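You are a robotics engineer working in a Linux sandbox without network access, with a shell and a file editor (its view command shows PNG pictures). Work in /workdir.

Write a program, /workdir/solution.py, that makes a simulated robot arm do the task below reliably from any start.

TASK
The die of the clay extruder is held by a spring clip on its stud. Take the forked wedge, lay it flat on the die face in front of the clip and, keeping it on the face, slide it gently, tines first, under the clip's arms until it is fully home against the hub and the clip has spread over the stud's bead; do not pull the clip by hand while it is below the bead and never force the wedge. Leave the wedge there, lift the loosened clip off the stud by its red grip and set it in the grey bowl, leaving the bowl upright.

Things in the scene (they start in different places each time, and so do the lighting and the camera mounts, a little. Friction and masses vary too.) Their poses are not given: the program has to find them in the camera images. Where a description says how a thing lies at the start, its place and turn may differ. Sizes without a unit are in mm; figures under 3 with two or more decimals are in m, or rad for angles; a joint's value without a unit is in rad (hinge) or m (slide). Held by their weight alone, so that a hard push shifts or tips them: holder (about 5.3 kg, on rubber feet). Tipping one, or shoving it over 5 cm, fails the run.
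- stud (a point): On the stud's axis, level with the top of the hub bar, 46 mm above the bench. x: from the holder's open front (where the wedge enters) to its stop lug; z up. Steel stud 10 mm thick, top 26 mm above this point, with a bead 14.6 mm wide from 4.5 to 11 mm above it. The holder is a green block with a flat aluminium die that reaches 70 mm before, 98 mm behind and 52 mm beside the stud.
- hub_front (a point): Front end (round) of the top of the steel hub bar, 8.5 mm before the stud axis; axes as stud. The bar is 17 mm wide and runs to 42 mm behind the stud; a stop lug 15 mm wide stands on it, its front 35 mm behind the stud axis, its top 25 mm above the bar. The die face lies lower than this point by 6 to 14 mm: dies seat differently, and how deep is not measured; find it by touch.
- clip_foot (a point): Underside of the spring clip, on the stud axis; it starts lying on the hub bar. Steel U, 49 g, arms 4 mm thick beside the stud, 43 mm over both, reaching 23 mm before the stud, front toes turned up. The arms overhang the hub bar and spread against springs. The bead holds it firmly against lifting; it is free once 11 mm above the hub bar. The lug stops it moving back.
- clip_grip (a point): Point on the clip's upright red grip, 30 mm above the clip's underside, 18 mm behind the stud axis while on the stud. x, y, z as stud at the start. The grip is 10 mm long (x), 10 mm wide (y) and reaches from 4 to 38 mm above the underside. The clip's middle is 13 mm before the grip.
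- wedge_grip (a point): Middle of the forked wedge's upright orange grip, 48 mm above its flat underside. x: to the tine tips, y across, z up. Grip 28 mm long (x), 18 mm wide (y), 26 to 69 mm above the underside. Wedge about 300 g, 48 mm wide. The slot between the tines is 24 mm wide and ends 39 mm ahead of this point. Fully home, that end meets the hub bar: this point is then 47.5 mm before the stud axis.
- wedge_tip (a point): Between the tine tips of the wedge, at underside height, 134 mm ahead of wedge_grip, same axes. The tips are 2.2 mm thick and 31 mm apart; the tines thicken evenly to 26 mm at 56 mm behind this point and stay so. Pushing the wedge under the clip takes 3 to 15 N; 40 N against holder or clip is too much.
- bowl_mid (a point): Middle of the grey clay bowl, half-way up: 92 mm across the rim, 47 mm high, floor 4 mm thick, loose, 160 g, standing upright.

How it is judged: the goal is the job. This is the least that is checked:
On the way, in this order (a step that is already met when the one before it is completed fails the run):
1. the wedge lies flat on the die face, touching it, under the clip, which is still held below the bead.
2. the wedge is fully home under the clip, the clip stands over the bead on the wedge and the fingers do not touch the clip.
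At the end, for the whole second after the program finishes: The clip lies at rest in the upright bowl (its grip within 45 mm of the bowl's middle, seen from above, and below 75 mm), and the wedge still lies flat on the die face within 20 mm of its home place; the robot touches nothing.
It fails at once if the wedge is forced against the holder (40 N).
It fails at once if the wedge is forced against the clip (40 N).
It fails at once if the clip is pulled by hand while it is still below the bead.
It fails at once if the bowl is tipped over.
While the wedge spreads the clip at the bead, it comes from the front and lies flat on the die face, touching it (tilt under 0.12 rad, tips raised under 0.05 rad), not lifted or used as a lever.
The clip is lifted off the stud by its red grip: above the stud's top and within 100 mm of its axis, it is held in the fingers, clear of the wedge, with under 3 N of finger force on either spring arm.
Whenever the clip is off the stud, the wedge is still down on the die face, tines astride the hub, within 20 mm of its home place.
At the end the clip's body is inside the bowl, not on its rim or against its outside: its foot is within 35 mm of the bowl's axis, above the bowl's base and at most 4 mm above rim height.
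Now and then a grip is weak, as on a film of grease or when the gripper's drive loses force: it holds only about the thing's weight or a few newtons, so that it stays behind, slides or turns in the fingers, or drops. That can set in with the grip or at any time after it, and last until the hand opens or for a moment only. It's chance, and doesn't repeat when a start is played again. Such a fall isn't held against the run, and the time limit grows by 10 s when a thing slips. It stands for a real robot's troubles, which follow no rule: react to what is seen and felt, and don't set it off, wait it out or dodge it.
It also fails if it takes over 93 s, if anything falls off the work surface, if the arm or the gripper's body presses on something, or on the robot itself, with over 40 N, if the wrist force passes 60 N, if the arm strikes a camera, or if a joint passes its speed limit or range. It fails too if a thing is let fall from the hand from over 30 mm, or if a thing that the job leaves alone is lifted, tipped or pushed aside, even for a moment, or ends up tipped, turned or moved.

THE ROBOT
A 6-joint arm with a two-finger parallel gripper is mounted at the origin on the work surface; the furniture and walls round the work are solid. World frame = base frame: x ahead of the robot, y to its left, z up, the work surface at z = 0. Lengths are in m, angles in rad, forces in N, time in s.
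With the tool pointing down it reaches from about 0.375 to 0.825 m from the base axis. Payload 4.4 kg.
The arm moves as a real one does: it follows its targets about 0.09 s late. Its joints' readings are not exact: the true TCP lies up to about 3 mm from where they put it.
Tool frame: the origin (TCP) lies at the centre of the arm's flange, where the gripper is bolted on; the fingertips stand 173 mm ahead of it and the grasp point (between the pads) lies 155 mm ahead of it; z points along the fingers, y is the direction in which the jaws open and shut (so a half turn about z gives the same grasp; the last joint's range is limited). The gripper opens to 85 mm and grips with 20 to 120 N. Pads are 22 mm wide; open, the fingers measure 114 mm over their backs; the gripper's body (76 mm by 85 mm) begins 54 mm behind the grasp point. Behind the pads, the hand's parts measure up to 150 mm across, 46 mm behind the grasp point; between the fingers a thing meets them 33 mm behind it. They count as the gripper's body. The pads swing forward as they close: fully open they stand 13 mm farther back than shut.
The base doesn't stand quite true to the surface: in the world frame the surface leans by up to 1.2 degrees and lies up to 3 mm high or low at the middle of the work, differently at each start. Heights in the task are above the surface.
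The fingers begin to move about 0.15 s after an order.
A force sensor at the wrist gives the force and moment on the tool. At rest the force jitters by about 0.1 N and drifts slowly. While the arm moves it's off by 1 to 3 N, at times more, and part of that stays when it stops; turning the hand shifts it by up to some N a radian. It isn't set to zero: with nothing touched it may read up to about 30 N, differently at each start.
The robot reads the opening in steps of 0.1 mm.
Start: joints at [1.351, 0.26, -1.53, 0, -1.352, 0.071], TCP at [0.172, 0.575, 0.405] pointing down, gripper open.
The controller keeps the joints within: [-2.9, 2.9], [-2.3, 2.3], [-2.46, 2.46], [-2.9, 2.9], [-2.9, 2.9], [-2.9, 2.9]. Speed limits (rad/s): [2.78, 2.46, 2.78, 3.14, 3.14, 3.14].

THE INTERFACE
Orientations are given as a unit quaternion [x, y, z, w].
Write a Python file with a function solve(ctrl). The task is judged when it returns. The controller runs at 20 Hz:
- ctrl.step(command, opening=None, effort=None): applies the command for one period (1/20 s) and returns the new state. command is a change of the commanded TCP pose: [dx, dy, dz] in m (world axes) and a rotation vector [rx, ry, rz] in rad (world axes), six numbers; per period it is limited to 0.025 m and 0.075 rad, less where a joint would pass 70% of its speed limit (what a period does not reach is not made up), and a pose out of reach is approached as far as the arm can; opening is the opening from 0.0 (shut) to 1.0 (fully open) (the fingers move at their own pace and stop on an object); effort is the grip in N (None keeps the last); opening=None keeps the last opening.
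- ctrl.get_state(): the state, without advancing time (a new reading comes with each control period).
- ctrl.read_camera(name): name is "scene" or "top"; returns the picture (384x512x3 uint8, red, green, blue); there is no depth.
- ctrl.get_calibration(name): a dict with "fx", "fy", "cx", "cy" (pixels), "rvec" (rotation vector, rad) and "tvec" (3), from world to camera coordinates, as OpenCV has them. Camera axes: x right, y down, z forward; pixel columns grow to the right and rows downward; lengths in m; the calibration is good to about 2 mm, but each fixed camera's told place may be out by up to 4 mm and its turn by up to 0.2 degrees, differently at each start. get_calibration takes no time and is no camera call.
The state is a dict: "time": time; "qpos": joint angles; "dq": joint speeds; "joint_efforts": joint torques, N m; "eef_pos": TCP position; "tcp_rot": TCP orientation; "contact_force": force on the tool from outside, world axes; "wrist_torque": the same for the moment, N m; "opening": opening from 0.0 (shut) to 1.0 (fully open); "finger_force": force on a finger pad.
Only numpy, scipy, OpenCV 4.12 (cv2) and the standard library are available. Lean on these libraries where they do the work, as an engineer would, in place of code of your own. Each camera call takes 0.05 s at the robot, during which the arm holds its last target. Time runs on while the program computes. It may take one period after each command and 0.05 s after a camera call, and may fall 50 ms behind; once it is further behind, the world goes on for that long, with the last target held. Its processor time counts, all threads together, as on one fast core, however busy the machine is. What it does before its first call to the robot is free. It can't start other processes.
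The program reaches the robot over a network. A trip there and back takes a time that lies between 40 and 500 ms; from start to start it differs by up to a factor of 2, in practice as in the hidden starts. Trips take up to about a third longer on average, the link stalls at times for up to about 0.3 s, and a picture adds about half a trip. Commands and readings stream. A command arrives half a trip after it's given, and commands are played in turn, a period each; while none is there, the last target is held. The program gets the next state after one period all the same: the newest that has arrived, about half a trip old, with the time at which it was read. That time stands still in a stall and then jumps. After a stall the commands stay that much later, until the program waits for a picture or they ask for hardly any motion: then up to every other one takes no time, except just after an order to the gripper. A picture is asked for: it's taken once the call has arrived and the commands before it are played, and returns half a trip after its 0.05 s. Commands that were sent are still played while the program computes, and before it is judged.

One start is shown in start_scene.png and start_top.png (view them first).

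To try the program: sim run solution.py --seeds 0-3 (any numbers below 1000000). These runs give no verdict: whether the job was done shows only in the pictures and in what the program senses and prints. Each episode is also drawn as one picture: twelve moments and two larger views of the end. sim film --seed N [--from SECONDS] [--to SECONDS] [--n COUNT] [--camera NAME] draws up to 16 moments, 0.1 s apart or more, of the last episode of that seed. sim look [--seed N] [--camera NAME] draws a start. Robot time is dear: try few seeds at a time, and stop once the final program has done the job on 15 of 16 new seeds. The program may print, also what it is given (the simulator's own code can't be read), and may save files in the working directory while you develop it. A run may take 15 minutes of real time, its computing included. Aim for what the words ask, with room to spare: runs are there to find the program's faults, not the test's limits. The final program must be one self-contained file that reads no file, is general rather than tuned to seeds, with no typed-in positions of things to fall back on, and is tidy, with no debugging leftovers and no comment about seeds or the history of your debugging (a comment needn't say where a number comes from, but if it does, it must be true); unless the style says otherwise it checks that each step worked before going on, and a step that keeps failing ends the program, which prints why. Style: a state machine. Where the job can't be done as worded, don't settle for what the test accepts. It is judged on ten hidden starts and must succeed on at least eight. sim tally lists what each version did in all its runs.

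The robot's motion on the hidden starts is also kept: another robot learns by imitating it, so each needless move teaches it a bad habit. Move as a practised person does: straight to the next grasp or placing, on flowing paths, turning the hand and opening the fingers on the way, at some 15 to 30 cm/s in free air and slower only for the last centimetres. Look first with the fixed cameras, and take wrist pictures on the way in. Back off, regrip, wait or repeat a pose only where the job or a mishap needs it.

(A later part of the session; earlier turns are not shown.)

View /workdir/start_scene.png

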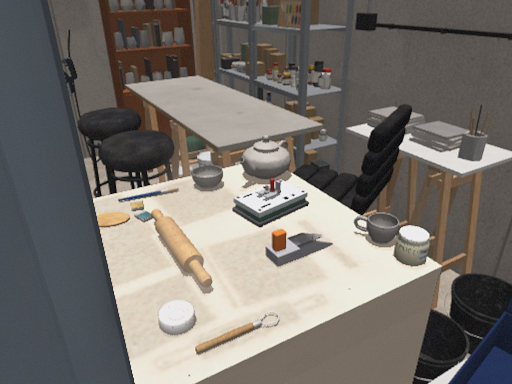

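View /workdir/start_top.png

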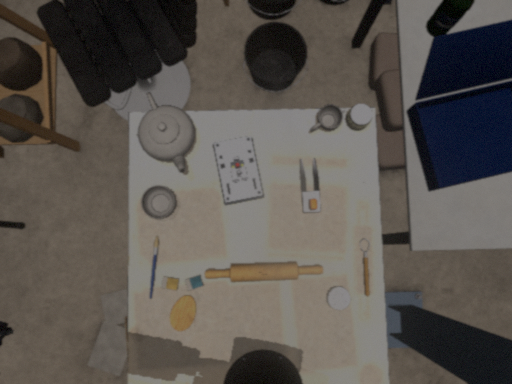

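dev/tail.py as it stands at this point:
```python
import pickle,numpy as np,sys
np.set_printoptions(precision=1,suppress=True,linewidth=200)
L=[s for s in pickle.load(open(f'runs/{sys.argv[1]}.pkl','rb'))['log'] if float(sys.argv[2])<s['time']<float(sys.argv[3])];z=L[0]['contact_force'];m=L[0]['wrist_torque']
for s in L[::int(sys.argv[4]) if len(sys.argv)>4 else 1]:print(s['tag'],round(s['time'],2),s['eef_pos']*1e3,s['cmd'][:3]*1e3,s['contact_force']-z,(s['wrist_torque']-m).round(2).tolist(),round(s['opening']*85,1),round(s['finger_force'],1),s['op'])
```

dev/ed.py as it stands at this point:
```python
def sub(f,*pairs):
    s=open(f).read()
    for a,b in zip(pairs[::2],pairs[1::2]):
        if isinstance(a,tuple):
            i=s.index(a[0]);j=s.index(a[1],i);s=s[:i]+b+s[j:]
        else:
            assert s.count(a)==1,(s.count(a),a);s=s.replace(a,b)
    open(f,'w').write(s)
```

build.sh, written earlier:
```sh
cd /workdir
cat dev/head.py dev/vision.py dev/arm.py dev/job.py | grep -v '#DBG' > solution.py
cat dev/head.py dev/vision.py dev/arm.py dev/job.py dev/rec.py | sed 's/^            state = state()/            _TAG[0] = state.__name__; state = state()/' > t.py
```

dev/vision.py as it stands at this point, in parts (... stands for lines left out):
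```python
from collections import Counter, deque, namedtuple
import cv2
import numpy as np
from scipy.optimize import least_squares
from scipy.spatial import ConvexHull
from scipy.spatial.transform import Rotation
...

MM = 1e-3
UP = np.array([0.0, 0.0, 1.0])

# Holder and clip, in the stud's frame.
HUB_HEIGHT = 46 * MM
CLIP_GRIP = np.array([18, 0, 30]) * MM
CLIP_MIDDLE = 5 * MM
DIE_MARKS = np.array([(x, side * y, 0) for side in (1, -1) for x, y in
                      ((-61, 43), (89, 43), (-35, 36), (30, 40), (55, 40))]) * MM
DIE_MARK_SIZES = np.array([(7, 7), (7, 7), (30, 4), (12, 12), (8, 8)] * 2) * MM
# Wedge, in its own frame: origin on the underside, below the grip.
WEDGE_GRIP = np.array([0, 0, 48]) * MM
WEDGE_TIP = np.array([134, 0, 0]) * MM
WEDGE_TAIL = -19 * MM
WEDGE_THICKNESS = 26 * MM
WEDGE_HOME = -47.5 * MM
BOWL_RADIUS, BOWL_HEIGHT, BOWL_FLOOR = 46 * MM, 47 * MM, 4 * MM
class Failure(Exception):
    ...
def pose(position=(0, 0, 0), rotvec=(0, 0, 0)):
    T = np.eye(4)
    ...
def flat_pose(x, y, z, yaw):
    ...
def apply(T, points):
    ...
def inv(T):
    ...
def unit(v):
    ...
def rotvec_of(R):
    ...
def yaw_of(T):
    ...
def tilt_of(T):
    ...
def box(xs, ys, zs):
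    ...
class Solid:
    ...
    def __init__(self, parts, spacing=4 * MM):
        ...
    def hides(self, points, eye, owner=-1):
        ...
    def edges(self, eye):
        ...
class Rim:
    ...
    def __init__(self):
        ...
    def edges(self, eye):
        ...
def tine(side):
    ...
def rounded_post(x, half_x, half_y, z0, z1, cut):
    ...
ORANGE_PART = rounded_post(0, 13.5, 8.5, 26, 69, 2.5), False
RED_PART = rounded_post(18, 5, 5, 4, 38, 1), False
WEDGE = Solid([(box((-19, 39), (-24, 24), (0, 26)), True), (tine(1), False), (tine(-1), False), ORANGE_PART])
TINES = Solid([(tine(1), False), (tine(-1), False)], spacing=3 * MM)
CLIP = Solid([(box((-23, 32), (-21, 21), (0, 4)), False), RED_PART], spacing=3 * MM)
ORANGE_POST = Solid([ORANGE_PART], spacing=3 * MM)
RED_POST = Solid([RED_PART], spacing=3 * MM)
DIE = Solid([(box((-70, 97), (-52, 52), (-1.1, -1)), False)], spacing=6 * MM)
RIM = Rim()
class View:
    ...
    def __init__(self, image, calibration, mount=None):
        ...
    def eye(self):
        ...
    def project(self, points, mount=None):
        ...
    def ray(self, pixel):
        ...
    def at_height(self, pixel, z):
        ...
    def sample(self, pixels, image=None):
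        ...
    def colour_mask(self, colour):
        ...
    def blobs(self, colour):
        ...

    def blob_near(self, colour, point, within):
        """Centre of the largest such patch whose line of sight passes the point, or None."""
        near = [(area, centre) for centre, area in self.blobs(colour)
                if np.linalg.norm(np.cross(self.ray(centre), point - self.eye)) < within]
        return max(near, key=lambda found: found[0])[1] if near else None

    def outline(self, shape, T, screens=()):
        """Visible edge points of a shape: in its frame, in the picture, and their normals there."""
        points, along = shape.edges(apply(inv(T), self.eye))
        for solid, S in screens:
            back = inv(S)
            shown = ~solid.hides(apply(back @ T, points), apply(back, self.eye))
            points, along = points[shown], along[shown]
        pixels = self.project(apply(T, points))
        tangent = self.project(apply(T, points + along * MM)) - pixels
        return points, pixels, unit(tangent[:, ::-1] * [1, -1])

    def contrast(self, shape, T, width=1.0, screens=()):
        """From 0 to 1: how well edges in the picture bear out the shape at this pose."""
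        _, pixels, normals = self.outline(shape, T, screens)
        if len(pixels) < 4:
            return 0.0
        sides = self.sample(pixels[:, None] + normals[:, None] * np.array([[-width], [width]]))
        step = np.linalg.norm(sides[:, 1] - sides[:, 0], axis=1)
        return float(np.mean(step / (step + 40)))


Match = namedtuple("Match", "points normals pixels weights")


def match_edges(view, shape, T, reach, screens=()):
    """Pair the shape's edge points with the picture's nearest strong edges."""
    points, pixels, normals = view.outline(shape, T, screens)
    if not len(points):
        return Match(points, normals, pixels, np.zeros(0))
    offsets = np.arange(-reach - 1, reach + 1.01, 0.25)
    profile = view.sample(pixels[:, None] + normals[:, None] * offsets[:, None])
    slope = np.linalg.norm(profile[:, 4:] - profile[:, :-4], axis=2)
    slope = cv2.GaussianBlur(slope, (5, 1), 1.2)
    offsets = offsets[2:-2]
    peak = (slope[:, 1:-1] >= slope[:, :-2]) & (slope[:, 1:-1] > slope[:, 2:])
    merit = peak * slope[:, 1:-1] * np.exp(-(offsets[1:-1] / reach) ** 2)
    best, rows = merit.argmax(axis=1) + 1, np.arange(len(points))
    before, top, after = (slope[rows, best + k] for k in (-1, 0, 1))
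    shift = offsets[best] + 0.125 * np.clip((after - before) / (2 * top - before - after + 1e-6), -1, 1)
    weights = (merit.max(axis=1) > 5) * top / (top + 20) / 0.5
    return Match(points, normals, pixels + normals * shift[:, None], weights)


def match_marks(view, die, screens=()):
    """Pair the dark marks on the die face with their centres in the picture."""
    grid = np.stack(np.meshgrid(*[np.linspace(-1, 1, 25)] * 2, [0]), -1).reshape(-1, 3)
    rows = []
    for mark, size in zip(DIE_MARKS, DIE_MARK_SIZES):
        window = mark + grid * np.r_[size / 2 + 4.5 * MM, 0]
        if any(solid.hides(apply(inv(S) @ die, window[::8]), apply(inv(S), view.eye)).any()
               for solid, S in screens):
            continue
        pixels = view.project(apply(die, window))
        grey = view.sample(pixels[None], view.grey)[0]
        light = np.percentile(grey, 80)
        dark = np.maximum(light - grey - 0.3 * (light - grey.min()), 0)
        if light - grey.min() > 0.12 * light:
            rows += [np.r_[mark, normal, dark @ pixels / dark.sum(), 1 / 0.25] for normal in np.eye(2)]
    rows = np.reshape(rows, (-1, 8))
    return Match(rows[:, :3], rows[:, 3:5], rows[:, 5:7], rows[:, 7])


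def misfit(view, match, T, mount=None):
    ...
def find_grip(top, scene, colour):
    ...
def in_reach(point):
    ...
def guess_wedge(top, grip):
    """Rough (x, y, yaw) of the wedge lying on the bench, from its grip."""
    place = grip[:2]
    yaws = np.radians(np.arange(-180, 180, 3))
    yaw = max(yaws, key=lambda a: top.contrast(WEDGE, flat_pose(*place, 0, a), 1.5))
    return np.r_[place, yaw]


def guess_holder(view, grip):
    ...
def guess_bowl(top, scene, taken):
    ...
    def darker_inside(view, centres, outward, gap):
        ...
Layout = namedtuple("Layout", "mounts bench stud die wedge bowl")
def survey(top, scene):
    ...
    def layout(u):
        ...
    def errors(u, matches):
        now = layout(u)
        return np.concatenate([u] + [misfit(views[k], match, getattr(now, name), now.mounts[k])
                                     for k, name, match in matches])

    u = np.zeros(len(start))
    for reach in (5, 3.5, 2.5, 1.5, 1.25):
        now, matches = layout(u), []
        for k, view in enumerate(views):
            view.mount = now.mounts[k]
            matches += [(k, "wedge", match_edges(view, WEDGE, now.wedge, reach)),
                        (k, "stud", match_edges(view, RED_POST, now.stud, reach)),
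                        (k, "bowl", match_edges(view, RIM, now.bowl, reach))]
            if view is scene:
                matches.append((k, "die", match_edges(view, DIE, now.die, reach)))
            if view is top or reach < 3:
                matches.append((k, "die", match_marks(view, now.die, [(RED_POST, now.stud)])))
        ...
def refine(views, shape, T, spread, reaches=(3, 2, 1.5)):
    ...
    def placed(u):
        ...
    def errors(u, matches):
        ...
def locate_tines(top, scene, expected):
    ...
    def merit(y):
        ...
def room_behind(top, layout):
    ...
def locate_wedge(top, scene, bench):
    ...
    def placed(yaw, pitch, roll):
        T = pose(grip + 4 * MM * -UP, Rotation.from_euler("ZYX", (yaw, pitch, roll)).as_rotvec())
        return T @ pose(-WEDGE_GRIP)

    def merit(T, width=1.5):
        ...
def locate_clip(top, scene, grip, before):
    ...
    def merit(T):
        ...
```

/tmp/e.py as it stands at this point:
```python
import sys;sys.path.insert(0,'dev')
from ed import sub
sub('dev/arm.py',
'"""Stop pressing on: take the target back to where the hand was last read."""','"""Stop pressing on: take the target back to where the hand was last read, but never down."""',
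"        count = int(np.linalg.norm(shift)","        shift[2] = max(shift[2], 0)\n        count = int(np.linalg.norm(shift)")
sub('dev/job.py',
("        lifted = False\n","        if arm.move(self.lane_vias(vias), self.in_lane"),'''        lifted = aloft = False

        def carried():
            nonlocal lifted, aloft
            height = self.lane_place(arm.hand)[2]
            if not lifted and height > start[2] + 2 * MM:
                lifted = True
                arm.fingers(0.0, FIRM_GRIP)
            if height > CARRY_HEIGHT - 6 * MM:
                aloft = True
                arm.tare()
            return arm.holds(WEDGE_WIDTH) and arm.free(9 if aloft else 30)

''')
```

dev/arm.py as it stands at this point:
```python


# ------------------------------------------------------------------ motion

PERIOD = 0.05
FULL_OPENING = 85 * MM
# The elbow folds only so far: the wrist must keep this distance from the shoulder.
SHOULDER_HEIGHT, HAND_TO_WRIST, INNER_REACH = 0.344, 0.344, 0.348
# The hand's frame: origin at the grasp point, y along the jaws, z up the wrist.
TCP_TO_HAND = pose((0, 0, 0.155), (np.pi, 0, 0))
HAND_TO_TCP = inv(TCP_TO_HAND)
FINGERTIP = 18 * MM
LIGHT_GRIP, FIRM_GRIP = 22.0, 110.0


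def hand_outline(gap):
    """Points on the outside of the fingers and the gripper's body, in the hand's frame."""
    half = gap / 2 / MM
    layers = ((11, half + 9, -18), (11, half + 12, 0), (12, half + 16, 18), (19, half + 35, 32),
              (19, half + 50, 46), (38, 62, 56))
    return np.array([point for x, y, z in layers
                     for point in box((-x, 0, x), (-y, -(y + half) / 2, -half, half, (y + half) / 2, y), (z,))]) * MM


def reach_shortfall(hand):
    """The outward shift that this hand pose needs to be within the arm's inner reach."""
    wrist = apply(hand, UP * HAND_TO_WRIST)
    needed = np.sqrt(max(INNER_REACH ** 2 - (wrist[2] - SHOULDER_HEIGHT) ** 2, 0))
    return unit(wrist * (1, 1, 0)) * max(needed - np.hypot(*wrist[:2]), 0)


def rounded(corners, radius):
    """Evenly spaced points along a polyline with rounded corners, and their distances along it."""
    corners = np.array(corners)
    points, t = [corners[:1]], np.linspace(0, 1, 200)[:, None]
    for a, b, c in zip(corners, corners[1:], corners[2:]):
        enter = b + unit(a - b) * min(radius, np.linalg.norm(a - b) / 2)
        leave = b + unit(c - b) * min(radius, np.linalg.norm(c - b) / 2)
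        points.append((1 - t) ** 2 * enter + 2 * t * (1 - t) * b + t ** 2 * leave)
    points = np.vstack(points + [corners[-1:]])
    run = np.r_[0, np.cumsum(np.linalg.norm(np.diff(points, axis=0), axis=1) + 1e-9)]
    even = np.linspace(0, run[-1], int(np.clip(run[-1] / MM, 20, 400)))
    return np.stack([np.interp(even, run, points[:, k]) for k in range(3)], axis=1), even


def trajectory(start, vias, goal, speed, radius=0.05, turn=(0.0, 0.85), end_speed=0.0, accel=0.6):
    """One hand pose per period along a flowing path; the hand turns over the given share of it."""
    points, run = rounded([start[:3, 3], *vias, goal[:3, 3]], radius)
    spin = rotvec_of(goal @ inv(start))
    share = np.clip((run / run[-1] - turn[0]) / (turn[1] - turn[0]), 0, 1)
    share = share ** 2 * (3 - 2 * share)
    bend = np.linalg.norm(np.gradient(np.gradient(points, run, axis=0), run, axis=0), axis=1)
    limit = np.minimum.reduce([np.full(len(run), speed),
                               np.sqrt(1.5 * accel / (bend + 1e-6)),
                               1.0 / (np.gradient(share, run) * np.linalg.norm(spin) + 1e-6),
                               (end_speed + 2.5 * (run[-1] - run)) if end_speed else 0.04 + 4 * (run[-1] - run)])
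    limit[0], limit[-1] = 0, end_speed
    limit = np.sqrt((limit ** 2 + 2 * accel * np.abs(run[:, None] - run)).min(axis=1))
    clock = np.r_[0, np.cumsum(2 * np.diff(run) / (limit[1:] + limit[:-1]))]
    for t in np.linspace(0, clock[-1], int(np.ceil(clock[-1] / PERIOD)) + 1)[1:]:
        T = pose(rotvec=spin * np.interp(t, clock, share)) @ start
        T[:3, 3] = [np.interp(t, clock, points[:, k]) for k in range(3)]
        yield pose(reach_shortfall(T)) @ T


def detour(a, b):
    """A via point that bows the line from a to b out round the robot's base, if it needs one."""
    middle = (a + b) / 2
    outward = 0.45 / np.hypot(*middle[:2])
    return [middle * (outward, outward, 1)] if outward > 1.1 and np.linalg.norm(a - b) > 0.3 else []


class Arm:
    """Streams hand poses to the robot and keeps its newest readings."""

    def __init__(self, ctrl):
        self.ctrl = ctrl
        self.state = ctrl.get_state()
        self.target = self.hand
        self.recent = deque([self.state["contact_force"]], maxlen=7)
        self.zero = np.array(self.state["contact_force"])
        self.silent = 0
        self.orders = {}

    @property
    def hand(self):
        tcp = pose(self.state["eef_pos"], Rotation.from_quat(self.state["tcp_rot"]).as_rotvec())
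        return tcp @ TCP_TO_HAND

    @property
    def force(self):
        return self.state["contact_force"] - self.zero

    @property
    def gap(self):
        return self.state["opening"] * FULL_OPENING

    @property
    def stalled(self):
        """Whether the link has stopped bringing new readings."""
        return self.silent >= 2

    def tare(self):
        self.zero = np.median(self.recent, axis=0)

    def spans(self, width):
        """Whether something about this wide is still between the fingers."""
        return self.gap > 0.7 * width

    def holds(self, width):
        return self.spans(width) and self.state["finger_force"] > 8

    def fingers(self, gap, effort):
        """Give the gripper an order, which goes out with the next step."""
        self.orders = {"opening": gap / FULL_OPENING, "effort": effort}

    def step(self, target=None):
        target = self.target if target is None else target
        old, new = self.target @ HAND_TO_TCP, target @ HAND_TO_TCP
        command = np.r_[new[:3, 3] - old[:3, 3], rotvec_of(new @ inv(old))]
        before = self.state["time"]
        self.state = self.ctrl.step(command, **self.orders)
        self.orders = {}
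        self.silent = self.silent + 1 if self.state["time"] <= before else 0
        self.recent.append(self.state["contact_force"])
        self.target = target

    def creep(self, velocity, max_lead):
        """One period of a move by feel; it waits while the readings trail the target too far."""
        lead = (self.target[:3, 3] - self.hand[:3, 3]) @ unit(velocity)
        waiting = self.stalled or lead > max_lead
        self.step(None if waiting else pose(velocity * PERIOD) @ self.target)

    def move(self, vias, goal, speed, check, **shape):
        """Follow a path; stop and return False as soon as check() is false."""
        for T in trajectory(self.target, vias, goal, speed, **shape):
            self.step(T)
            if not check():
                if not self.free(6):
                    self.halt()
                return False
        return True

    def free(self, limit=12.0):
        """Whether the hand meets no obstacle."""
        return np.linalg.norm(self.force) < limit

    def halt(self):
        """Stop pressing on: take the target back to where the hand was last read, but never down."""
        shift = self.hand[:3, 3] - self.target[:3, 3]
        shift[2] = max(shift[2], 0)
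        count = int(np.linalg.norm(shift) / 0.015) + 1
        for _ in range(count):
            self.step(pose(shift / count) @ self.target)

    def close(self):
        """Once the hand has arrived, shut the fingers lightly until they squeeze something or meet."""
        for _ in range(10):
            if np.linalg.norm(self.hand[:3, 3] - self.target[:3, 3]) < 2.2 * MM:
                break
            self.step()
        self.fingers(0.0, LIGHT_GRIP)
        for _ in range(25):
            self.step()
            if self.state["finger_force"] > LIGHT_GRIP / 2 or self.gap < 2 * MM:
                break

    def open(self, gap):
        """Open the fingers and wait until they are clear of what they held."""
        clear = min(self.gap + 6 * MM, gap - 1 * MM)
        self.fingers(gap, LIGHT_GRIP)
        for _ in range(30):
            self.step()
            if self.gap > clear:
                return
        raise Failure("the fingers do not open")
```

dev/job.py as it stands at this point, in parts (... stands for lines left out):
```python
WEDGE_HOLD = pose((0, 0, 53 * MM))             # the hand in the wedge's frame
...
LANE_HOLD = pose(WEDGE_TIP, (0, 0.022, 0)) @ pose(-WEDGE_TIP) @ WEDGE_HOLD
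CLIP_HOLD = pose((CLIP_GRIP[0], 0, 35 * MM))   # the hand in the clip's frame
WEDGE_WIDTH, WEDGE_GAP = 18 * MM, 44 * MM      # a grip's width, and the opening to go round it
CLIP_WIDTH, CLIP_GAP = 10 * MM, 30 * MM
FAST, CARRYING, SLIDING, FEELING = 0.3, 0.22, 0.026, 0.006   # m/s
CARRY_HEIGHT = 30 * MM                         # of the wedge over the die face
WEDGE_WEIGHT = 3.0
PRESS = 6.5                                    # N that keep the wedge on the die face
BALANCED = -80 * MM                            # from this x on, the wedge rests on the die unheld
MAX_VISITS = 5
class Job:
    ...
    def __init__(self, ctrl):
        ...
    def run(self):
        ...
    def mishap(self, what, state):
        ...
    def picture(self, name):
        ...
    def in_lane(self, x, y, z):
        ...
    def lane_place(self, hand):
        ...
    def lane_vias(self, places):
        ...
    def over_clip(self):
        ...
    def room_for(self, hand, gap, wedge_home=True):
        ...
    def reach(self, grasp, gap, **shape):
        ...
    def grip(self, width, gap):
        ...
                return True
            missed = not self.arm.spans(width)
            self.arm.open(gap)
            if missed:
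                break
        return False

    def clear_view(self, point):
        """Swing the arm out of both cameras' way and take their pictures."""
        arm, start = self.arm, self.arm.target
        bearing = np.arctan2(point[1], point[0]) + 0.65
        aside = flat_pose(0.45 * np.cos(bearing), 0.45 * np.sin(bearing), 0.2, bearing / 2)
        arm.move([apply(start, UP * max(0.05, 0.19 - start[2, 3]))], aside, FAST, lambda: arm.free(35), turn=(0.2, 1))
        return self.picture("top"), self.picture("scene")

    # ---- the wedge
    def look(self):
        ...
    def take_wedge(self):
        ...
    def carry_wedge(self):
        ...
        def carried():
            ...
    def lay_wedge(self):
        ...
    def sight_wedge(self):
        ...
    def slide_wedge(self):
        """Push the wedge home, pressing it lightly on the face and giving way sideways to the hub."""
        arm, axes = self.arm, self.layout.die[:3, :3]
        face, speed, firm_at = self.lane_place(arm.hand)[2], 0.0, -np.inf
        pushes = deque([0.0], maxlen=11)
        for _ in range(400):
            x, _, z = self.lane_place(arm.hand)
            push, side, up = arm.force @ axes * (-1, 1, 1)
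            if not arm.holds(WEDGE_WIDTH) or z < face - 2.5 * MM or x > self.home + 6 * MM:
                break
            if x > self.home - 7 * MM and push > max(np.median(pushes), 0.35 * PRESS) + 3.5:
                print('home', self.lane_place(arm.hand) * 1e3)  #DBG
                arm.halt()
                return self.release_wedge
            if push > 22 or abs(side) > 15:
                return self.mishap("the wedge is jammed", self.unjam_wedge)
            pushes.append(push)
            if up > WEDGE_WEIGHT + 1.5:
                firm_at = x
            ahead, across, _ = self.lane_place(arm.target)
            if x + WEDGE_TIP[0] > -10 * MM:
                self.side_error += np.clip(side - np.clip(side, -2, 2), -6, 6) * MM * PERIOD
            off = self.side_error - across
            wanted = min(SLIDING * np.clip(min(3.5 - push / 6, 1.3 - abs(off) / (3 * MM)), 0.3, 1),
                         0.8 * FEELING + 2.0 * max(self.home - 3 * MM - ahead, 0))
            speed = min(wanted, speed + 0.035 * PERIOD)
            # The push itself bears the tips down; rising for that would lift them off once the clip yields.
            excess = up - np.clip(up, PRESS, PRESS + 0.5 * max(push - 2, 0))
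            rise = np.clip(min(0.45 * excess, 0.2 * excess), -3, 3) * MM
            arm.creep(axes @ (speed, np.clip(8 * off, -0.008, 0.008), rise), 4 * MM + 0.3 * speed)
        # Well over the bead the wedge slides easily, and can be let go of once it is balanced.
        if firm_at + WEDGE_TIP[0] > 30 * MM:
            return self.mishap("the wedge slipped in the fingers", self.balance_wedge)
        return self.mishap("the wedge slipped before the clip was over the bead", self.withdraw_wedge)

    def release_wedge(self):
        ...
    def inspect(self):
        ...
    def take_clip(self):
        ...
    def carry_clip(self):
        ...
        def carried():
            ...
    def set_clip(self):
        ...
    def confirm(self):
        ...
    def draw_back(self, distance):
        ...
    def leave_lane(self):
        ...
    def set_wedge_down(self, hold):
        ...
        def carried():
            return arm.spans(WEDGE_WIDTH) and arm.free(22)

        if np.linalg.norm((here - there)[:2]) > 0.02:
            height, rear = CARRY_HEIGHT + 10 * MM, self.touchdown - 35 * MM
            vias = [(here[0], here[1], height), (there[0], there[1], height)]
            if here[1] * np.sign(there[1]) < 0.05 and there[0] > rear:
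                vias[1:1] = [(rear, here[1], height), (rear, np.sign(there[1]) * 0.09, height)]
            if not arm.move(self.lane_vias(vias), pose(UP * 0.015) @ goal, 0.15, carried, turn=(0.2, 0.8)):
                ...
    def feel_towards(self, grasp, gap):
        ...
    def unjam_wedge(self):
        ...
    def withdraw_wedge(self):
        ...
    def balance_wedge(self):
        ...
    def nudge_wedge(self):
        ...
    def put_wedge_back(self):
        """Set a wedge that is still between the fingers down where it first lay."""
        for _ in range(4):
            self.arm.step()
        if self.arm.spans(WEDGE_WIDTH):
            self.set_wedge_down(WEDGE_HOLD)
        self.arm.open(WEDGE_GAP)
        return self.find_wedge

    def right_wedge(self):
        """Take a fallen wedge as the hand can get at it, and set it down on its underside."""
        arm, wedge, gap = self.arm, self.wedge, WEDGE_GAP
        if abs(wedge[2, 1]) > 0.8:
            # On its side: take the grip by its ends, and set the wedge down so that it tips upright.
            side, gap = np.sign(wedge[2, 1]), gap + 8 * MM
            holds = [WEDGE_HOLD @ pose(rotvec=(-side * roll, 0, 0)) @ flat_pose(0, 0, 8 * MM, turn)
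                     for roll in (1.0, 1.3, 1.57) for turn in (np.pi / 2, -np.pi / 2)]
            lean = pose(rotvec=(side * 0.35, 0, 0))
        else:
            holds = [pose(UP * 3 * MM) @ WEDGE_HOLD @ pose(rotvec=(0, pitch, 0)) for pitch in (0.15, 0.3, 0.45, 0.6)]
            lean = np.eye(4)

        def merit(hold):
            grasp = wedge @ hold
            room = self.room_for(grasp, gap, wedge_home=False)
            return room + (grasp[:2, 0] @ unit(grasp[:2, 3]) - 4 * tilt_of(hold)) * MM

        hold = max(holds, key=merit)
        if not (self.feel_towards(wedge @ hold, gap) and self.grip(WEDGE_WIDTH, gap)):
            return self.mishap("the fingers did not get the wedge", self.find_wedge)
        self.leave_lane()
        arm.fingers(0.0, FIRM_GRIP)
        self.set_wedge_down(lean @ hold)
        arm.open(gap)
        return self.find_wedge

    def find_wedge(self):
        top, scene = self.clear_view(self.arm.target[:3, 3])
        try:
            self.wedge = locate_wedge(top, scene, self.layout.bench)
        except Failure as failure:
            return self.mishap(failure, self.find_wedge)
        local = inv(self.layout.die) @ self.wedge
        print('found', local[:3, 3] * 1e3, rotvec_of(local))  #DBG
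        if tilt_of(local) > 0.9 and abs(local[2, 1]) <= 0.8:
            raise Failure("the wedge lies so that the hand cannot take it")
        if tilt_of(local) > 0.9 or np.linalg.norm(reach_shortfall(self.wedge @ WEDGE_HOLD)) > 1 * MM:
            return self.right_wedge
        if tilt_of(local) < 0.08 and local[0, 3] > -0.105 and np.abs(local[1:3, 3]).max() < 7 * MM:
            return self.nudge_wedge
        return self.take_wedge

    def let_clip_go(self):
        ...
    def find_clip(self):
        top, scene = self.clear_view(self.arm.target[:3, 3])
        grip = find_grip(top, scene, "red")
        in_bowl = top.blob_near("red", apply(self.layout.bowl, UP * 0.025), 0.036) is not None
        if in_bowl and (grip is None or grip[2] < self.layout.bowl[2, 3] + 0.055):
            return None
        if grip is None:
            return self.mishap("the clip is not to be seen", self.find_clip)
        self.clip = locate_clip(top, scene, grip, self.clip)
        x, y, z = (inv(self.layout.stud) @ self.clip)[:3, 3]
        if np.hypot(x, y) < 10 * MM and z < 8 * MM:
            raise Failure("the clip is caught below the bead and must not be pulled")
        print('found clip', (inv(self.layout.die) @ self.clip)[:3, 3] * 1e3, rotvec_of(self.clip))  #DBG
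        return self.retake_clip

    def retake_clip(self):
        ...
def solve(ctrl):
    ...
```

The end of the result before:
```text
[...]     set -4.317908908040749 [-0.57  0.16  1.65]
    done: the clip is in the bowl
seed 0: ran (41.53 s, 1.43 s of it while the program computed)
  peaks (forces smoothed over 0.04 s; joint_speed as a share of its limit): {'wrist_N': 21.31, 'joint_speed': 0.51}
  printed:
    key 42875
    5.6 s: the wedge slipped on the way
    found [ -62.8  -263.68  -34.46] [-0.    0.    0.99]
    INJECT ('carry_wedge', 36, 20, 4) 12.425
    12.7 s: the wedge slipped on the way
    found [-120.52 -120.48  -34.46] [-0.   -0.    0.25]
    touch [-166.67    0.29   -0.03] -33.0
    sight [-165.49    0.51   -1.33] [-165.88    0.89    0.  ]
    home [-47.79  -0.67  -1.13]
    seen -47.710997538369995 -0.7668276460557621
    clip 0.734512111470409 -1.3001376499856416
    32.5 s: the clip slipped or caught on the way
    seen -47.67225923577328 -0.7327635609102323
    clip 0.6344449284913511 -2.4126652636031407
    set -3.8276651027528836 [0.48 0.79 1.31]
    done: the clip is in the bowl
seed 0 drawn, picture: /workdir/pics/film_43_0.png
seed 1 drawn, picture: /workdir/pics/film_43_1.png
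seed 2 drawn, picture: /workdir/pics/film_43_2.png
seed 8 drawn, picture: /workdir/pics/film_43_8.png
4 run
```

```bash
cd /workdir; python3 dev/tail.py 29759 4.9 6;  python3 dev/tail.py 42875 4.8 5.9; python3 dev/tail.py 42875 31.5 32.7; python3 dev/tail.py 35949 5.6 7; python3 - <<'E'
import pickle,numpy as np
np.set_printoptions(precision=2,suppress=True)
for s in pickle.load(open('runs/11900.pkl','rb'))['log']:
    if np.max(np.abs(s['dq'])/[2.78,2.46,2.78,3.14,3.14,3.14])>.55:print(s['tag'],s['time'],s['qpos'],s['dq'])
E
sim film --seed 1 --from 5.5 --to 6 --n 6
```

View /workdir/pics/film_43_8.png

```text
take_wedge 4.92 [ 444.2 -207.2  202.6] [0. 0. 0.] [0. 0. 0.] [0.0, 0.0, 0.0] 25.8 1.0 None
take_wedge 4.97 [ 444.2 -207.2  202.6] [0. 0. 0.] [0.2 0.9 3.8] [0.61, 0.06, -0.12] 18.4 5.5 None
take_wedge 5.02 [ 444.2 -207.2  202.6] [0. 0. 0.] [0.1 1.7 8.3] [0.43, -0.02, -0.02] 17.7 22.7 None
carry_wedge 5.08 [ 444.3 -207.3  202.6] [ 0.  -0.   0.9] [0.  1.7 9.2] [0.39, -0.02, -0.02] 17.7 22.9 None
carry_wedge 5.12 [ 444.3 -207.3  202.6] [ 0.  -0.   2.1] [0.2 1.5 9.2] [0.39, -0.03, -0.01] 17.7 22.9 None
carry_wedge 5.17 [ 444.2 -207.2  202.6] [ 0.1 -0.1  3.7] [-0.3  1.4  0.8] [0.34, -0.01, 0.01] 17.7 22.1 None
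carry_wedge 5.22 [ 444.2 -207.2  202.6] [ 0.1 -0.1  5.2] [ 0.1  0.4 -1.5] [0.19, -0.02, -0.01] 17.7 21.8 None
carry_wedge 5.27 [ 444.2 -207.2  202.6] [ 0.1 -0.1  6.7] [ 0.4  0.3 -1.6] [0.19, -0.02, -0.01] 17.7 21.8 None
carry_wedge 5.33 [ 444.2 -207.2  202.6] [ 0.1 -0.2  8.2] [ 0.5  0.2 -2.3] [0.18, -0.04, -0.02] 17.7 21.7 None
carry_wedge 5.38 [ 444.3 -207.3  202.9] [ 0.1 -0.2  9.6] [-0.2  0.9 -3.7] [0.26, 0.04, -0.01] 17.7 21.5 None
carry_wedge 5.42 [ 444.4 -207.3  204.1] [-0.2  1.2  8.8] [ 1.2  0.1 -3.6] [0.15, -0.12, -0.03] 17.7 21.5 None
carry_wedge 5.47 [ 443.3 -206.9  206.5] [-0.7  3.   7.2] [ 0.5  0.1 -4.2] [0.23, -0.04, -0.02] 17.7 21.5 None
carry_wedge 5.53 [ 441.9 -206.3  210.7] [-1.2  4.8  5.9] [-0.9  0.4 -4.1] [0.24, -0.0, -0.02] 17.6 21.5 0.0
carry_wedge 5.57 [ 441.  -205.9  215.7] [-1.7  6.9  4.8] [-0.8  1.2 -4.2] [0.26, 0.04, -0.01] 17.6 21.5 None
carry_wedge 5.62 [ 440.7 -205.8  225.3] [-2.3  9.1  3.6] [-0.4  0.8 -3.8] [0.25, 0.03, -0.02] 17.3 21.5 None
carry_wedge 5.67 [ 441.1 -205.8  235.4] [-2.6 10.4  2.1] [ 0.2  0.1 -3.8] [0.28, 0.04, -0.0] 17.0 21.4 None
carry_wedge 5.72 [ 441.8 -205.3  244. ] [-2.6 10.6  0.8] [ 0.8 -0.6 -0.1] [0.22, -0.0, -0.01] 11.5 0.0 None
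put_wedge_back 5.78 [ 442.4 -202.7  255. ] [0. 0. 0.] [-0.5 -0.5 -0.8] [0.23, 0.06, -0.01] 2.1 0.0 None
put_wedge_back 5.83 [ 443.4 -198.7  263.8] [0. 0. 0.] [ 0.3 -0.4 -0.8] [0.21, 0.0, -0.01] 0.1 0.0 None
put_wedge_back 5.88 [ 444.  -192.4  271.1] [0. 0. 0.] [ 1.1 -1.7  0.1] [0.2, -0.04, -0.02] 0.0 0.0 None
put_wedge_back 5.92 [ 443.2 -183.8  275.9] [0. 0. 0.] [ 0.1 -1.5  0.2] [0.22, -0.04, -0.01] 0.0 0.0 None
put_wedge_back 5.97 [ 441.5 -175.2  278.1] [0. 0. 0.] [-0.4  1.1 -0.4] [0.29, -0.03, -0.01] 0.0 0.0 0.5176470588235293
take_wedge 4.81 [ 396.4 -216.9  208. ] [0. 0. 0.] [0. 0. 0.] [0.0, 0.0, 0.0] 36.9 0.0 None
take_wedge 4.86 [ 396.5 -216.8  208. ] [0. 0. 0.] [ 0.   0.1 -0.1] [-0.0, -0.01, -0.01] 29.6 0.0 None
take_wedge 4.92 [ 396.5 -216.8  208. ] [0. 0. 0.] [0.2 0.3 0.2] [-0.0, 0.0, -0.0] 20.8 0.0 None
take_wedge 4.96 [ 396.5 -216.8  208. ] [0. 0. 0.] [-0.1  0.9  7.4] [0.23, 0.15, -0.02] 17.6 27.9 None
carry_wedge 5.01 [ 396.5 -216.8  208. ] [ 0.  -0.   0.9] [-0.   0.8  8.2] [0.23, 0.15, -0.02] 17.6 28.0 None
carry_wedge 5.06 [ 396.5 -216.8  208. ] [ 0.  -0.   2.1] [-0.   0.9  8.2] [0.24, 0.15, -0.02] 17.6 28.0 None
carry_wedge 5.11 [ 396.5 -216.8  208. ] [ 0.1 -0.1  3.6] [-0.1  0.7  8.5] [0.24, 0.15, -0.03] 17.6 28.0 None
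carry_wedge 5.17 [ 396.5 -216.8  208.1] [ 0.1 -0.1  5.1] [-0.6 -0.  -2.5] [0.05, 0.06, 0.02] 17.6 26.5 None
carry_wedge 5.22 [ 396.7 -216.9  208.7] [ 0.1 -0.1  6.5] [ 0.3 -0.1 -2.4] [0.03, 0.03, 0.01] 17.6 26.1 None
carry_wedge 5.26 [ 396.3 -216.7  209.9] [ 0.1 -0.1  8. ] [ 1.2 -0.6 -2.5] [-0.06, -0.12, -0.02] 17.6 24.9 None
carry_wedge 5.31 [ 394.9 -216.1  212.8] [ 0.2 -0.1  9.3] [ 0.5 -0.3 -3.2] [-0.03, -0.05, -0.01] 17.6 22.5 None
carry_wedge 5.37 [ 393.3 -215.4  218.3] [-0.4  1.1  8.6] [-0.2  0.3 -2.5] [-0.04, -0.02, -0.01] 17.6 18.4 0.0
carry_wedge 5.41 [ 392.8 -215.2  224.1] [-1.1  2.8  7. ] [-0.6  0.9 -3. ] [-0.05, -0.04, -0.02] 17.6 15.1 None
carry_wedge 5.46 [ 393.  -215.2  233. ] [-1.8  4.5  5.8] [-1.   0.3 -1.3] [0.06, 0.06, 0.01] 17.6 11.2 None
carry_wedge 5.51 [ 393.6 -215.1  243. ] [-2.6  6.5  4.7] [-0.4 -0.6 -0.2] [0.0, 0.02, -0.01] 17.2 8.4 None
carry_wedge 5.56 [ 394.2 -214.   252.8] [-3.4  8.6  3.5] [ 0.7 -0.4  1.3] [-0.05, -0.03, -0.0] 9.6 0.0 None
put_wedge_back 5.61 [ 394.6 -211.4  261.7] [0. 0. 0.] [ 0.3 -0.2  0.6] [-0.05, 0.0, 0.0] 1.7 0.0 None
put_wedge_back 5.66 [ 395.  -207.2  269.9] [0. 0. 0.] [ 1.3 -0.6  1.2] [-0.07, -0.04, 0.01] 0.0 0.0 None
put_wedge_back 5.72 [ 393.9 -200.2  276.8] [0. 0. 0.] [ 0.7 -0.   1.3] [0.05, 0.01, 0.01] 0.0 0.0 None
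put_wedge_back 5.76 [ 392.7 -196.2  279.7] [0. 0. 0.] [0.5 0.5 1. ] [0.08, 0.03, 0.01] 0.0 0.0 None
put_wedge_back 5.81 [ 391.1 -193.7  281.4] [0. 0. 0.] [0.4 0.9 0.8] [0.07, 0.04, 0.02] 0.0 0.0 0.5176470588235293
put_wedge_back 5.87 [ 389.9 -193.   281. ] [0. 0. 0.] [0.1 0.  0. ] [0.02, 0.06, 0.02] 0.0 0.0 None
take_clip 31.56 [546.8  13.2 253.5] [0. 0. 0.] [0. 0. 0.] [0.0, 0.0, 0.0] 30.0 0.0 None
take_clip 31.61 [546.8  13.2 253.3] [0. 0. 0.] [-0.   0.2  0. ] [-0.01, 0.01, -0.0] 30.0 0.0 None
take_clip 31.67 [546.7  13.2 253.3] [0. 0. 0.] [-0.2 -0.  -0. ] [-0.01, -0.0, -0.0] 30.0 0.0 None
take_clip 31.71 [546.7  13.2 253.3] [0. 0. 0.] [-0.2  0.  -0.2] [-0.0, -0.0, 0.01] 25.3 0.0 None
take_clip 31.77 [546.7  13.2 253.3] [0. 0. 0.] [ 0.   0.1 -0. ] [-0.01, 0.0, -0.0] 16.7 0.0 None
take_clip 31.82 [546.8  13.2 253.3] [0. 0. 0.] [0.  0.1 3.4] [0.04, -0.0, 0.01] 9.4 14.7 None
carry_clip 31.82 [546.8  13.2 253.3] [ 0.  -0.   0.7] [0.  0.1 3.4] [0.04, -0.0, 0.01] 9.4 14.7 None
carry_clip 31.82 [546.8  13.2 253.3] [ 0.  -0.   1.3] [0.  0.1 3.4] [0.04, -0.0, 0.01] 9.4 14.7 None
carry_clip 31.82 [546.8  13.2 253.3] [ 0.  -0.   2.4] [0.  0.1 3.4] [0.04, -0.0, 0.01] 9.4 14.7 None
carry_clip 32.01 [546.8  13.2 253.3] [ 0.  -0.   3.4] [0.4 0.1 1.6] [0.01, -0.09, -0.01] 9.3 24.8 None
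carry_clip 32.06 [546.8  13.2 253.3] [ 0.  -0.   4.4] [ 0.1 -0.   2. ] [0.02, -0.06, -0.0] 9.3 24.9 None
carry_clip 32.11 [546.7  13.2 253.3] [ 0.  -0.1  5.4] [ 0.   0.1 -0.1] [0.01, -0.01, -0.0] 9.8 4.5 None
carry_clip 32.16 [546.7  13.2 253.3] [ 0.  -0.1  6.3] [-0.   0.2  0.1] [0.01, -0.0, -0.0] 9.9 1.7 None
carry_clip 32.21 [546.8  13.2 253.3] [0.2 0.6 6.7] [ 0.   0.  -0.1] [0.01, -0.01, 0.0] 9.9 1.5 None
carry_clip 32.26 [546.5  13.2 253.7] [0.5 1.6 5.6] [ 1.   0.3 -0.8] [0.03, -0.07, -0.0] 9.9 1.5 None
carry_clip 32.31 [545.1  13.  255.1] [0.8 2.5 4.2] [ 1.1  0.2 -1.5] [0.13, -0.07, -0.01] 10.2 1.4 None
carry_clip 32.37 [543.3  12.9 258.4] [1.1 3.4 3. ] [-0.3  0.5 -1. ] [0.14, -0.05, -0.02] 10.7 1.4 None
carry_clip 32.41 [542.5  12.8 262.5] [1.4 4.5 2. ] [-0.3  1.  -1.3] [0.12, -0.03, -0.01] 10.7 1.4 None
carry_clip 32.47 [542.5  12.8 270.7] [1.7 5.7 0.8] [-1.   0.4 -0.3] [0.03, 0.0, -0.01] 10.7 0.4 None
carry_clip 32.51 [543.5  13.  278.1] [ 1.3  6.6 -0. ] [-0.2  0.2 -0.6] [-0.04, 0.01, -0.0] 9.2 0.0 None
carry_clip 32.55 [545.1  13.6 285.8] [ 0.1  7.6 -0.3] [-0.5 -0.5  0.3] [-0.05, 0.01, 0.0] 2.6 0.0 None
let_clip_go 32.61 [547.8  16.2 295.6] [0. 0. 0.] [-0.1 -1.1  1.1] [-0.05, 0.01, 0.0] 0.0 0.0 0.3529411764705882
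let_clip_go 32.67 [550.4  20.5 302.4] [0. 0. 0.] [ 0.2 -1.1  0.6] [-0.05, 0.01, 0.0] 0.0 0.0 None
carry_wedge 5.61 [327.8 120.9 283.9] [  0.6 -10.9  -0.1] [0. 0. 0.] [0.0, 0.0, 0.0] 16.6 108.4 None
carry_wedge 5.65 [325.8 112.1 284.1] [  1.7 -10.8  -0.1] [ 0.7 -0.4 -0.5] [0.0, 0.0, 0.01] 16.6 108.4 None
carry_wedge 5.71 [324.4  99.6 284.4] [  2.6 -10.5  -0.2] [-0.5 -0.8 -1. ] [-0.01, 0.01, -0.0] 16.6 108.4 0.0
carry_wedge 5.76 [324.3  88.7 284.7] [ 2.8 -9.3 -0.2] [-0.4 -0.2  2.4] [0.0, -0.07, -0.01] 19.9 0.0 None
put_wedge_back 5.81 [325.4  77.9 285. ] [0. 0. 0.] [1.9 4.4 1.7] [0.4, -0.25, -0.01] 20.0 0.0 None
put_wedge_back 5.86 [327.4  67.3 285.1] [0. 0. 0.] [ 1.8 -1.5  3.2] [-0.1, -0.24, 0.01] 20.0 0.3 None
put_wedge_back 5.91 [329.2  57.2 284.6] [0. 0. 0.] [ 0.9 -0.2  4.8] [0.22, -0.24, 0.02] 20.0 1.4 None
right_wedge 15.9917 [ 0.13 -0.4  -2.43 -0.16 -1.06  0.76] [ 0.91 -0.4  -0.34 -0.77  0.16  1.79]
right_wedge 16.05 [ 0.19 -0.41 -2.44 -0.2  -1.05  0.87] [ 1.08 -0.04 -0.1  -0.87  0.1   2.05]
right_wedge 16.0917 [ 0.24 -0.41 -2.44 -0.24 -1.04  0.96] [ 1.16  0.13 -0.02 -0.89  0.02  2.12]
right_wedge 16.1417 [ 0.3  -0.4  -2.44 -0.29 -1.04  1.06] [ 1.21  0.27 -0.01 -0.87  0.    2.16]
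right_wedge 16.1833 [ 0.35 -0.39 -2.44 -0.32 -1.04  1.16] [ 1.22  0.33 -0.03 -0.84 -0.02  2.18]
right_wedge 16.25 [ 0.43 -0.37 -2.45 -0.38 -1.06  1.3 ] [ 1.21  0.35 -0.09 -0.79 -0.33  2.18]
right_wedge 16.3 [ 0.49 -0.35 -2.45 -0.41 -1.08  1.41] [ 1.2   0.35 -0.1  -0.73 -0.41  2.17]
right_wedge 16.3417 [ 0.54 -0.33 -2.46 -0.44 -1.09  1.5 ] [ 1.18  0.36 -0.07 -0.66 -0.47  2.1 ]
right_wedge 16.4 [ 0.61 -0.31 -2.46 -0.48 -1.12  1.62] [ 1.1   0.39 -0.   -0.55 -0.54  1.95]
right_wedge 16.4417 [ 0.65 -0.3  -2.46 -0.5  -1.15  1.7 ] [ 1.04  0.4   0.   -0.48 -0.56  1.88]
right_wedge 16.5 [ 0.71 -0.27 -2.46 -0.52 -1.18  1.81] [ 0.93  0.43  0.   -0.37 -0.59  1.74]
picture: /workdir/pics/part_6_1.png
```

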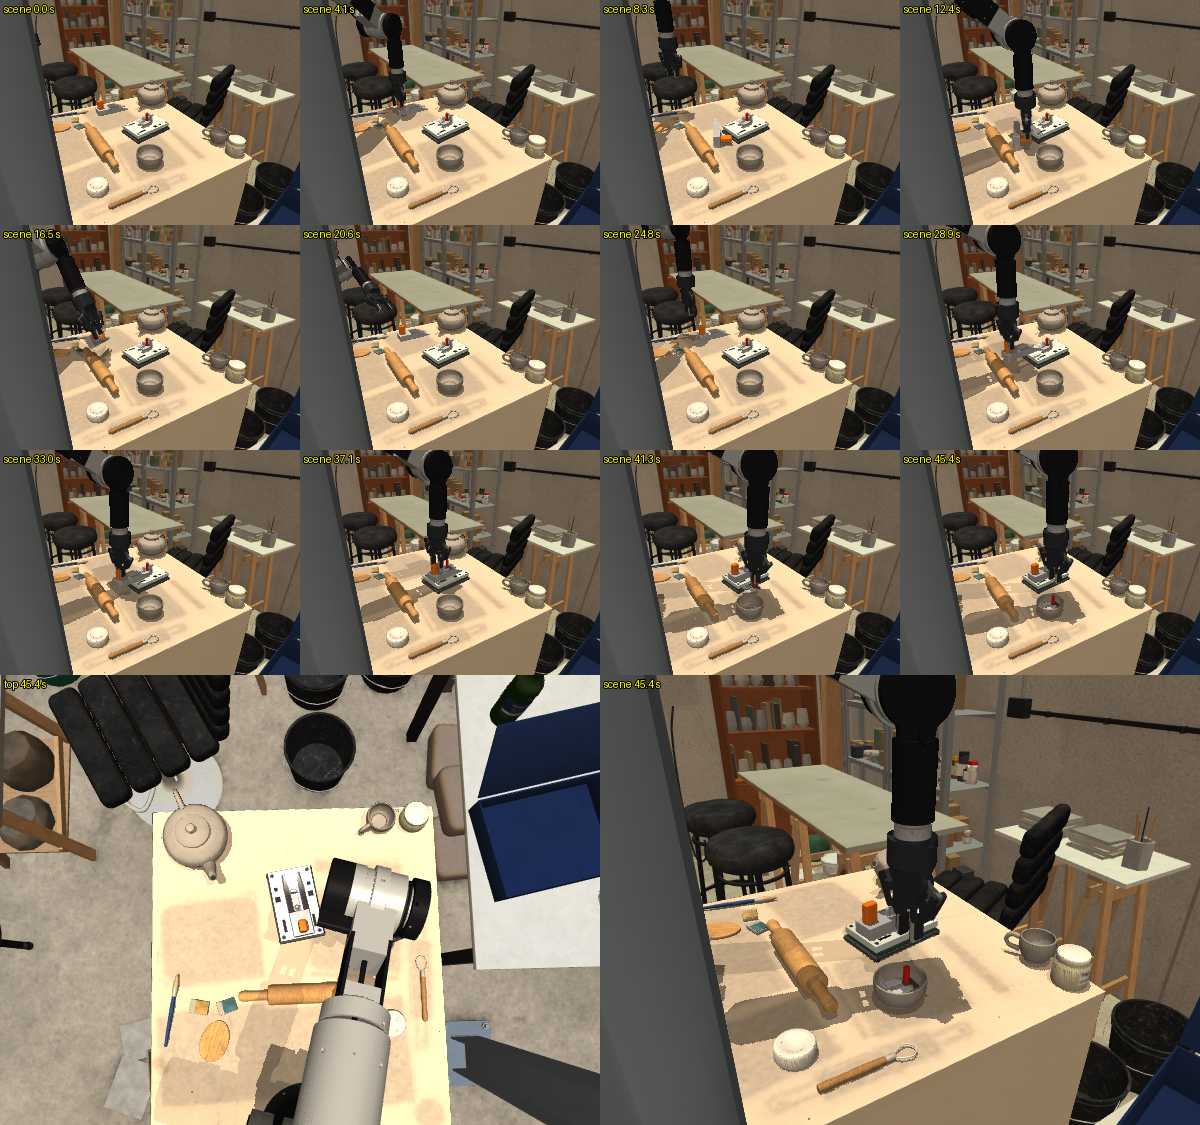

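```bash
cd /workdir; cat > /tmp/e.py <<'E'
import sys;sys.path.insert(0,'dev')
from ed import sub
sub('dev/vision.py',
"def outline(self, shape, T, screens=()):","def outline(self, shape, T):",
("        for solid, S in screens:\n            back","        pixels = self.project(apply(T, points))"),"",
"width=1.0, screens=()):","width=1.0):","self.outline(shape, T, screens)","self.outline(shape, T)",
"reach, screens=()):","reach):","view.outline(shape, T, screens)","view.outline(shape, T)",
"def match_marks(view, die, screens=()):","def match_marks(view, die, stud):",
'"""Pair the dark marks on the die face with their centres in the picture."""','"""Pair the dark marks on the die face with their centres in the picture, unless the grip hides them."""',
("        if any(solid.hides(","            continue"),"        if RED_POST.hides(apply(inv(stud) @ die, window[::8]), apply(inv(stud), view.eye)).any():\n",
"[(RED_POST, now.stud)])","now.stud)",
"CLIP_MIDDLE = 5 * MM\n","",
"grip + 4 * MM * -UP","grip - UP * 4 * MM",
"    place = grip[:2]\n","","flat_pose(*place, 0, a), 1.5))\n    return np.r_[place, yaw]","flat_pose(*grip[:2], 0, a), 1.5))\n    return np.r_[grip[:2], yaw]",
)
sub('dev/arm.py',
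"    def close(self):",'''    def resync(self):
        """At rest, take the target from the readings if the controller has cut commands short."""
        for _ in range(6):
            self.step()
        drift = inv(self.target) @ self.hand
        if np.linalg.norm(drift[:3, 3]) > 2 * MM or np.linalg.norm(rotvec_of(drift)) > 0.008:
            self.target = self.hand

    def close(self):''')
sub('dev/job.py',
'''turn=(0.2, 1))
        return self.picture("top"), self.picture("scene")''','''turn=(0.2, 1))
        views = self.picture("top"), self.picture("scene")
        arm.resync()
        return views''',
"def clear_view(self, point):","def clear_view(self):","np.arctan2(point[1], point[0]) + 0.65","np.arctan2(start[1, 3], start[0, 3]) + 0.65",
"    def find_wedge(self):\n        top, scene = self.clear_view(self.arm.target[:3, 3])","    def find_wedge(self):\n        top, scene = self.clear_view()",
"self.clear_view(self.arm.target[:3, 3])","self.clear_view()",
"pose(UP * 0.015) @ goal, 0.15, carried, turn=(0.2, 0.8))","pose(UP * 0.015) @ goal, 0.12, carried, turn=(0.15, 0.9))",
"        self.arm.open(WEDGE_GAP)\n        return self.find_wedge\n",'''        self.arm.open(WEDGE_GAP)
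        return self.glance_at_wedge

    def glance_at_wedge(self):
        """A wedge that stayed near its first place needs only a look from the scene camera."""
        arm, first = self.arm, self.layout.wedge
        over = first @ pose(UP * 0.085) @ WEDGE_HOLD
        if np.linalg.norm((arm.target - over)[:2, 3]) > 0.07:
            return self.find_wedge
        arm.tare()
        arm.move([np.r_[arm.target[:2, 3], over[2, 3]]], over, CARRYING, lambda: arm.free(25), accel=0.4)
        scene, grip = self.picture("scene"), apply(first, WEDGE_GRIP)
        orange = scene.blob_near("orange", grip, 15 * MM)
        if orange is None:
            return self.find_wedge
        moved = pose(scene.at_height(orange, grip[2]) - grip) @ first
        turned = max((moved @ pose(rotvec=(0, 0, yaw)) for yaw in np.arange(-0.4, 0.41, 0.02)),
                     key=lambda T: scene.contrast(WEDGE, T))
        self.wedge = refine([scene], WEDGE, turned, (3 * MM, 3 * MM, 0, 0, 0, 0.03), (2, 1.5))
        print('glance', (inv(first) @ self.wedge)[:3, 3] * 1e3, rotvec_of(inv(first) @ self.wedge), scene.contrast(WEDGE, self.wedge), scene.contrast(ORANGE_POST, self.wedge))  #DBG
        if scene.contrast(WEDGE, self.wedge) < 0.35 or scene.contrast(ORANGE_POST, self.wedge) < 0.5:
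            return self.find_wedge
        return self.take_wedge
''',
"if firm_at + WEDGE_TIP[0] > 30 * MM:","if firm_at + WEDGE_TIP[0] > 30 * MM or (x > BALANCED + 25 * MM and arm.spans(WEDGE_WIDTH)):",
)
E
python3 /tmp/e.py; sh dev/build.sh; cat dev/inj.py >> t.py; cat >> t.py <<'E'
_PLAN={'42875':('carry_wedge',3,20,8),'44549':('carry_wedge',6,20,5)}
E
sim run t.py --seeds 0,7,100-105
```

```text
seed 0: stopped at 5.77 s: the force at the wrist passed 60 N (5.77 s, 0.41 s of it while the program computed)
  peaks (forces smoothed over 0.04 s; joint_speed as a share of its limit): {'wrist_N': 64.84, 'joint_speed': 0.28}
  printed:
    key 42875
    INJECT ('carry_wedge', 3, 20, 8) 4.9833
    5.2 s: the wedge slipped on the way
seed 7: ran (35.42 s, 0.38 s of it while the program computed)
  peaks (forces smoothed over 0.04 s; joint_speed as a share of its limit): {'wrist_N': 17.68, 'joint_speed': 0.22}
  printed:
    key 44549
    INJECT ('carry_wedge', 6, 20, 5) 4.1167
    4.4 s: the wedge slipped on the way
    glance [-7.35  0.6   0.06] [ 0.    0.   -0.03] 0.5790989398956299 0.6461925506591797
    9.6 s: the wedge slipped on the way
    glance [-4.62  1.44  0.02] [-0.   -0.    0.02] 0.5576499104499817 0.576021671295166
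    touch [-167.35    0.07    1.37] -33.0
    sight [-166.44    0.16    0.53] [-165.38    1.3     0.  ]
    home [-48.95  -1.34   0.76]
    seen -47.84517152235879 1.871565183062196
    clip -0.08322991508735722 -1.191959450680298
    set 0.4615217220854326 [ 0.18 -0.7   1.87]
    done: the clip is in the bowl
seed 100: ran (22.41 s, 0.42 s of it while the program computed)
  peaks (forces smoothed over 0.04 s; joint_speed as a share of its limit): {'wrist_N': 14.67, 'joint_speed': 0.24}
  printed:
    key 45823
    touch [-165.27   -0.     -1.44] -33.0
    sight [-164.44    0.1    -2.4 ] [-163.52   -0.63   -0.  ]
    home [-48.22   0.73  -2.21]
    seen -47.520617642965 0.2246313215571727
    clip 0.9098208299976873 -2.1567005682518388
    set 0.5155522344943431 [0.3  0.42 1.43]
    done: the clip is in the bowl
seed 101: ran (22.87 s, 0.4 s of it while the program computed)
  peaks (forces smoothed over 0.04 s; joint_speed as a share of its limit): {'wrist_N': 18.44, 'joint_speed': 0.27}
  printed:
    key 13327
    touch [-165.78    0.12   -0.82] -33.0
    sight [-164.71    0.1    -2.2 ] [-163.66    4.11    0.  ]
    home [-50.18  -3.88  -1.4 ]
    seen -47.08708057226369 1.378048187351641
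    clip -0.3564985114548058 -1.211716723514014
    set 1.819807965683831 [-0.04 -0.19  1.67]
    done: the clip is in the bowl
seed 102: ran (36.79 s, 0.39 s of it while the program computed)
  peaks (forces smoothed over 0.04 s; joint_speed as a share of its limit): {'wrist_N': 14.34, 'joint_speed': 0.45}
  printed:
    key 55156
    10.4 s: the wedge did not meet the die face firmly
    glance [-2.24 -1.47  0.03] [ 0.   -0.    0.02] 0.6792504191398621 0.7686864137649536
    touch [-149.85    0.15   -0.55] -17.00000000000003
    sight [-148.93    0.19   -1.86] [-148.95    0.24    0.  ]
    home [-47.12   0.01  -1.18]
    seen -47.99499199216872 0.16424577941352714
    clip 0.5109291350628431 -1.223749135716691
    set -1.7551322018367759 [-0.15  0.48  1.37]
    done: the clip is in the bowl
seed 103: ran (4.54 s, 1.89 s of it while the program computed)
  peaks (forces smoothed over 0.04 s; joint_speed as a share of its limit): {'wrist_N': 0.06, 'joint_speed': 0.0}
  printed:
    key 63001
    0.0 s: the wedge or the holder does not match the pictures
    0.0 s: the wedge or the holder does not match the pictures
    0.0 s: the wedge or the holder does not match the pictures
    0.0 s: the wedge or the holder does not match the pictures
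    0.0 s: the wedge or the holder does not match the pictures
    stopped: the step look keeps failing
seed 104: ran (25.13 s, 0.39 s of it while the program computed)
  peaks (forces smoothed over 0.04 s; joint_speed as a share of its limit): {'wrist_N': 15.72, 'joint_speed': 0.45}
  printed:
    key 58051
    touch [-165.01    0.22   -2.09] -33.0
    sight [-163.98    0.35   -3.29] [-166.16    0.34    0.  ]
    home [-45.42   0.07  -2.35]
    seen -47.648912976669344 1.721064818263618
    clip 0.6678965398156933 -1.522725678204273
    set -1.7818765440588828 [-0.12  1.11  1.42]
    done: the clip is in the bowl
seed 105: ran (24.65 s, 0.39 s of it while the program computed)
  peaks (forces smoothed over 0.04 s; joint_speed as a share of its limit): {'wrist_N': 16.47, 'joint_speed': 0.28}
  printed:
    key 90080
    touch [-164.55    0.22   -2.75] -33.0
    sight [-163.75    0.05   -3.65] [-164.48    2.26    0.  ]
    home [-48.32  -1.95  -3.58]
    seen -48.049897499804814 0.7654946062092584
    clip -0.06212172800423854 -1.4446983765770276
    set -3.7046575867634712 [0.02 0.68 1.71]
    done: the clip is in the bowl
seed 0 drawn, picture: /workdir/pics/film_51_0.png
seed 7 drawn, picture: /workdir/pics/film_51_7.png
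seed 100 drawn, picture: /workdir/pics/film_51_100.png
seed 101 drawn, picture: /workdir/pics/film_51_101.png
seed 102 drawn, picture: /workdir/pics/film_51_102.png
seed 104 drawn, picture: /workdir/pics/film_51_104.png
seed 105 drawn, picture: /workdir/pics/film_51_105.png
8 run
```

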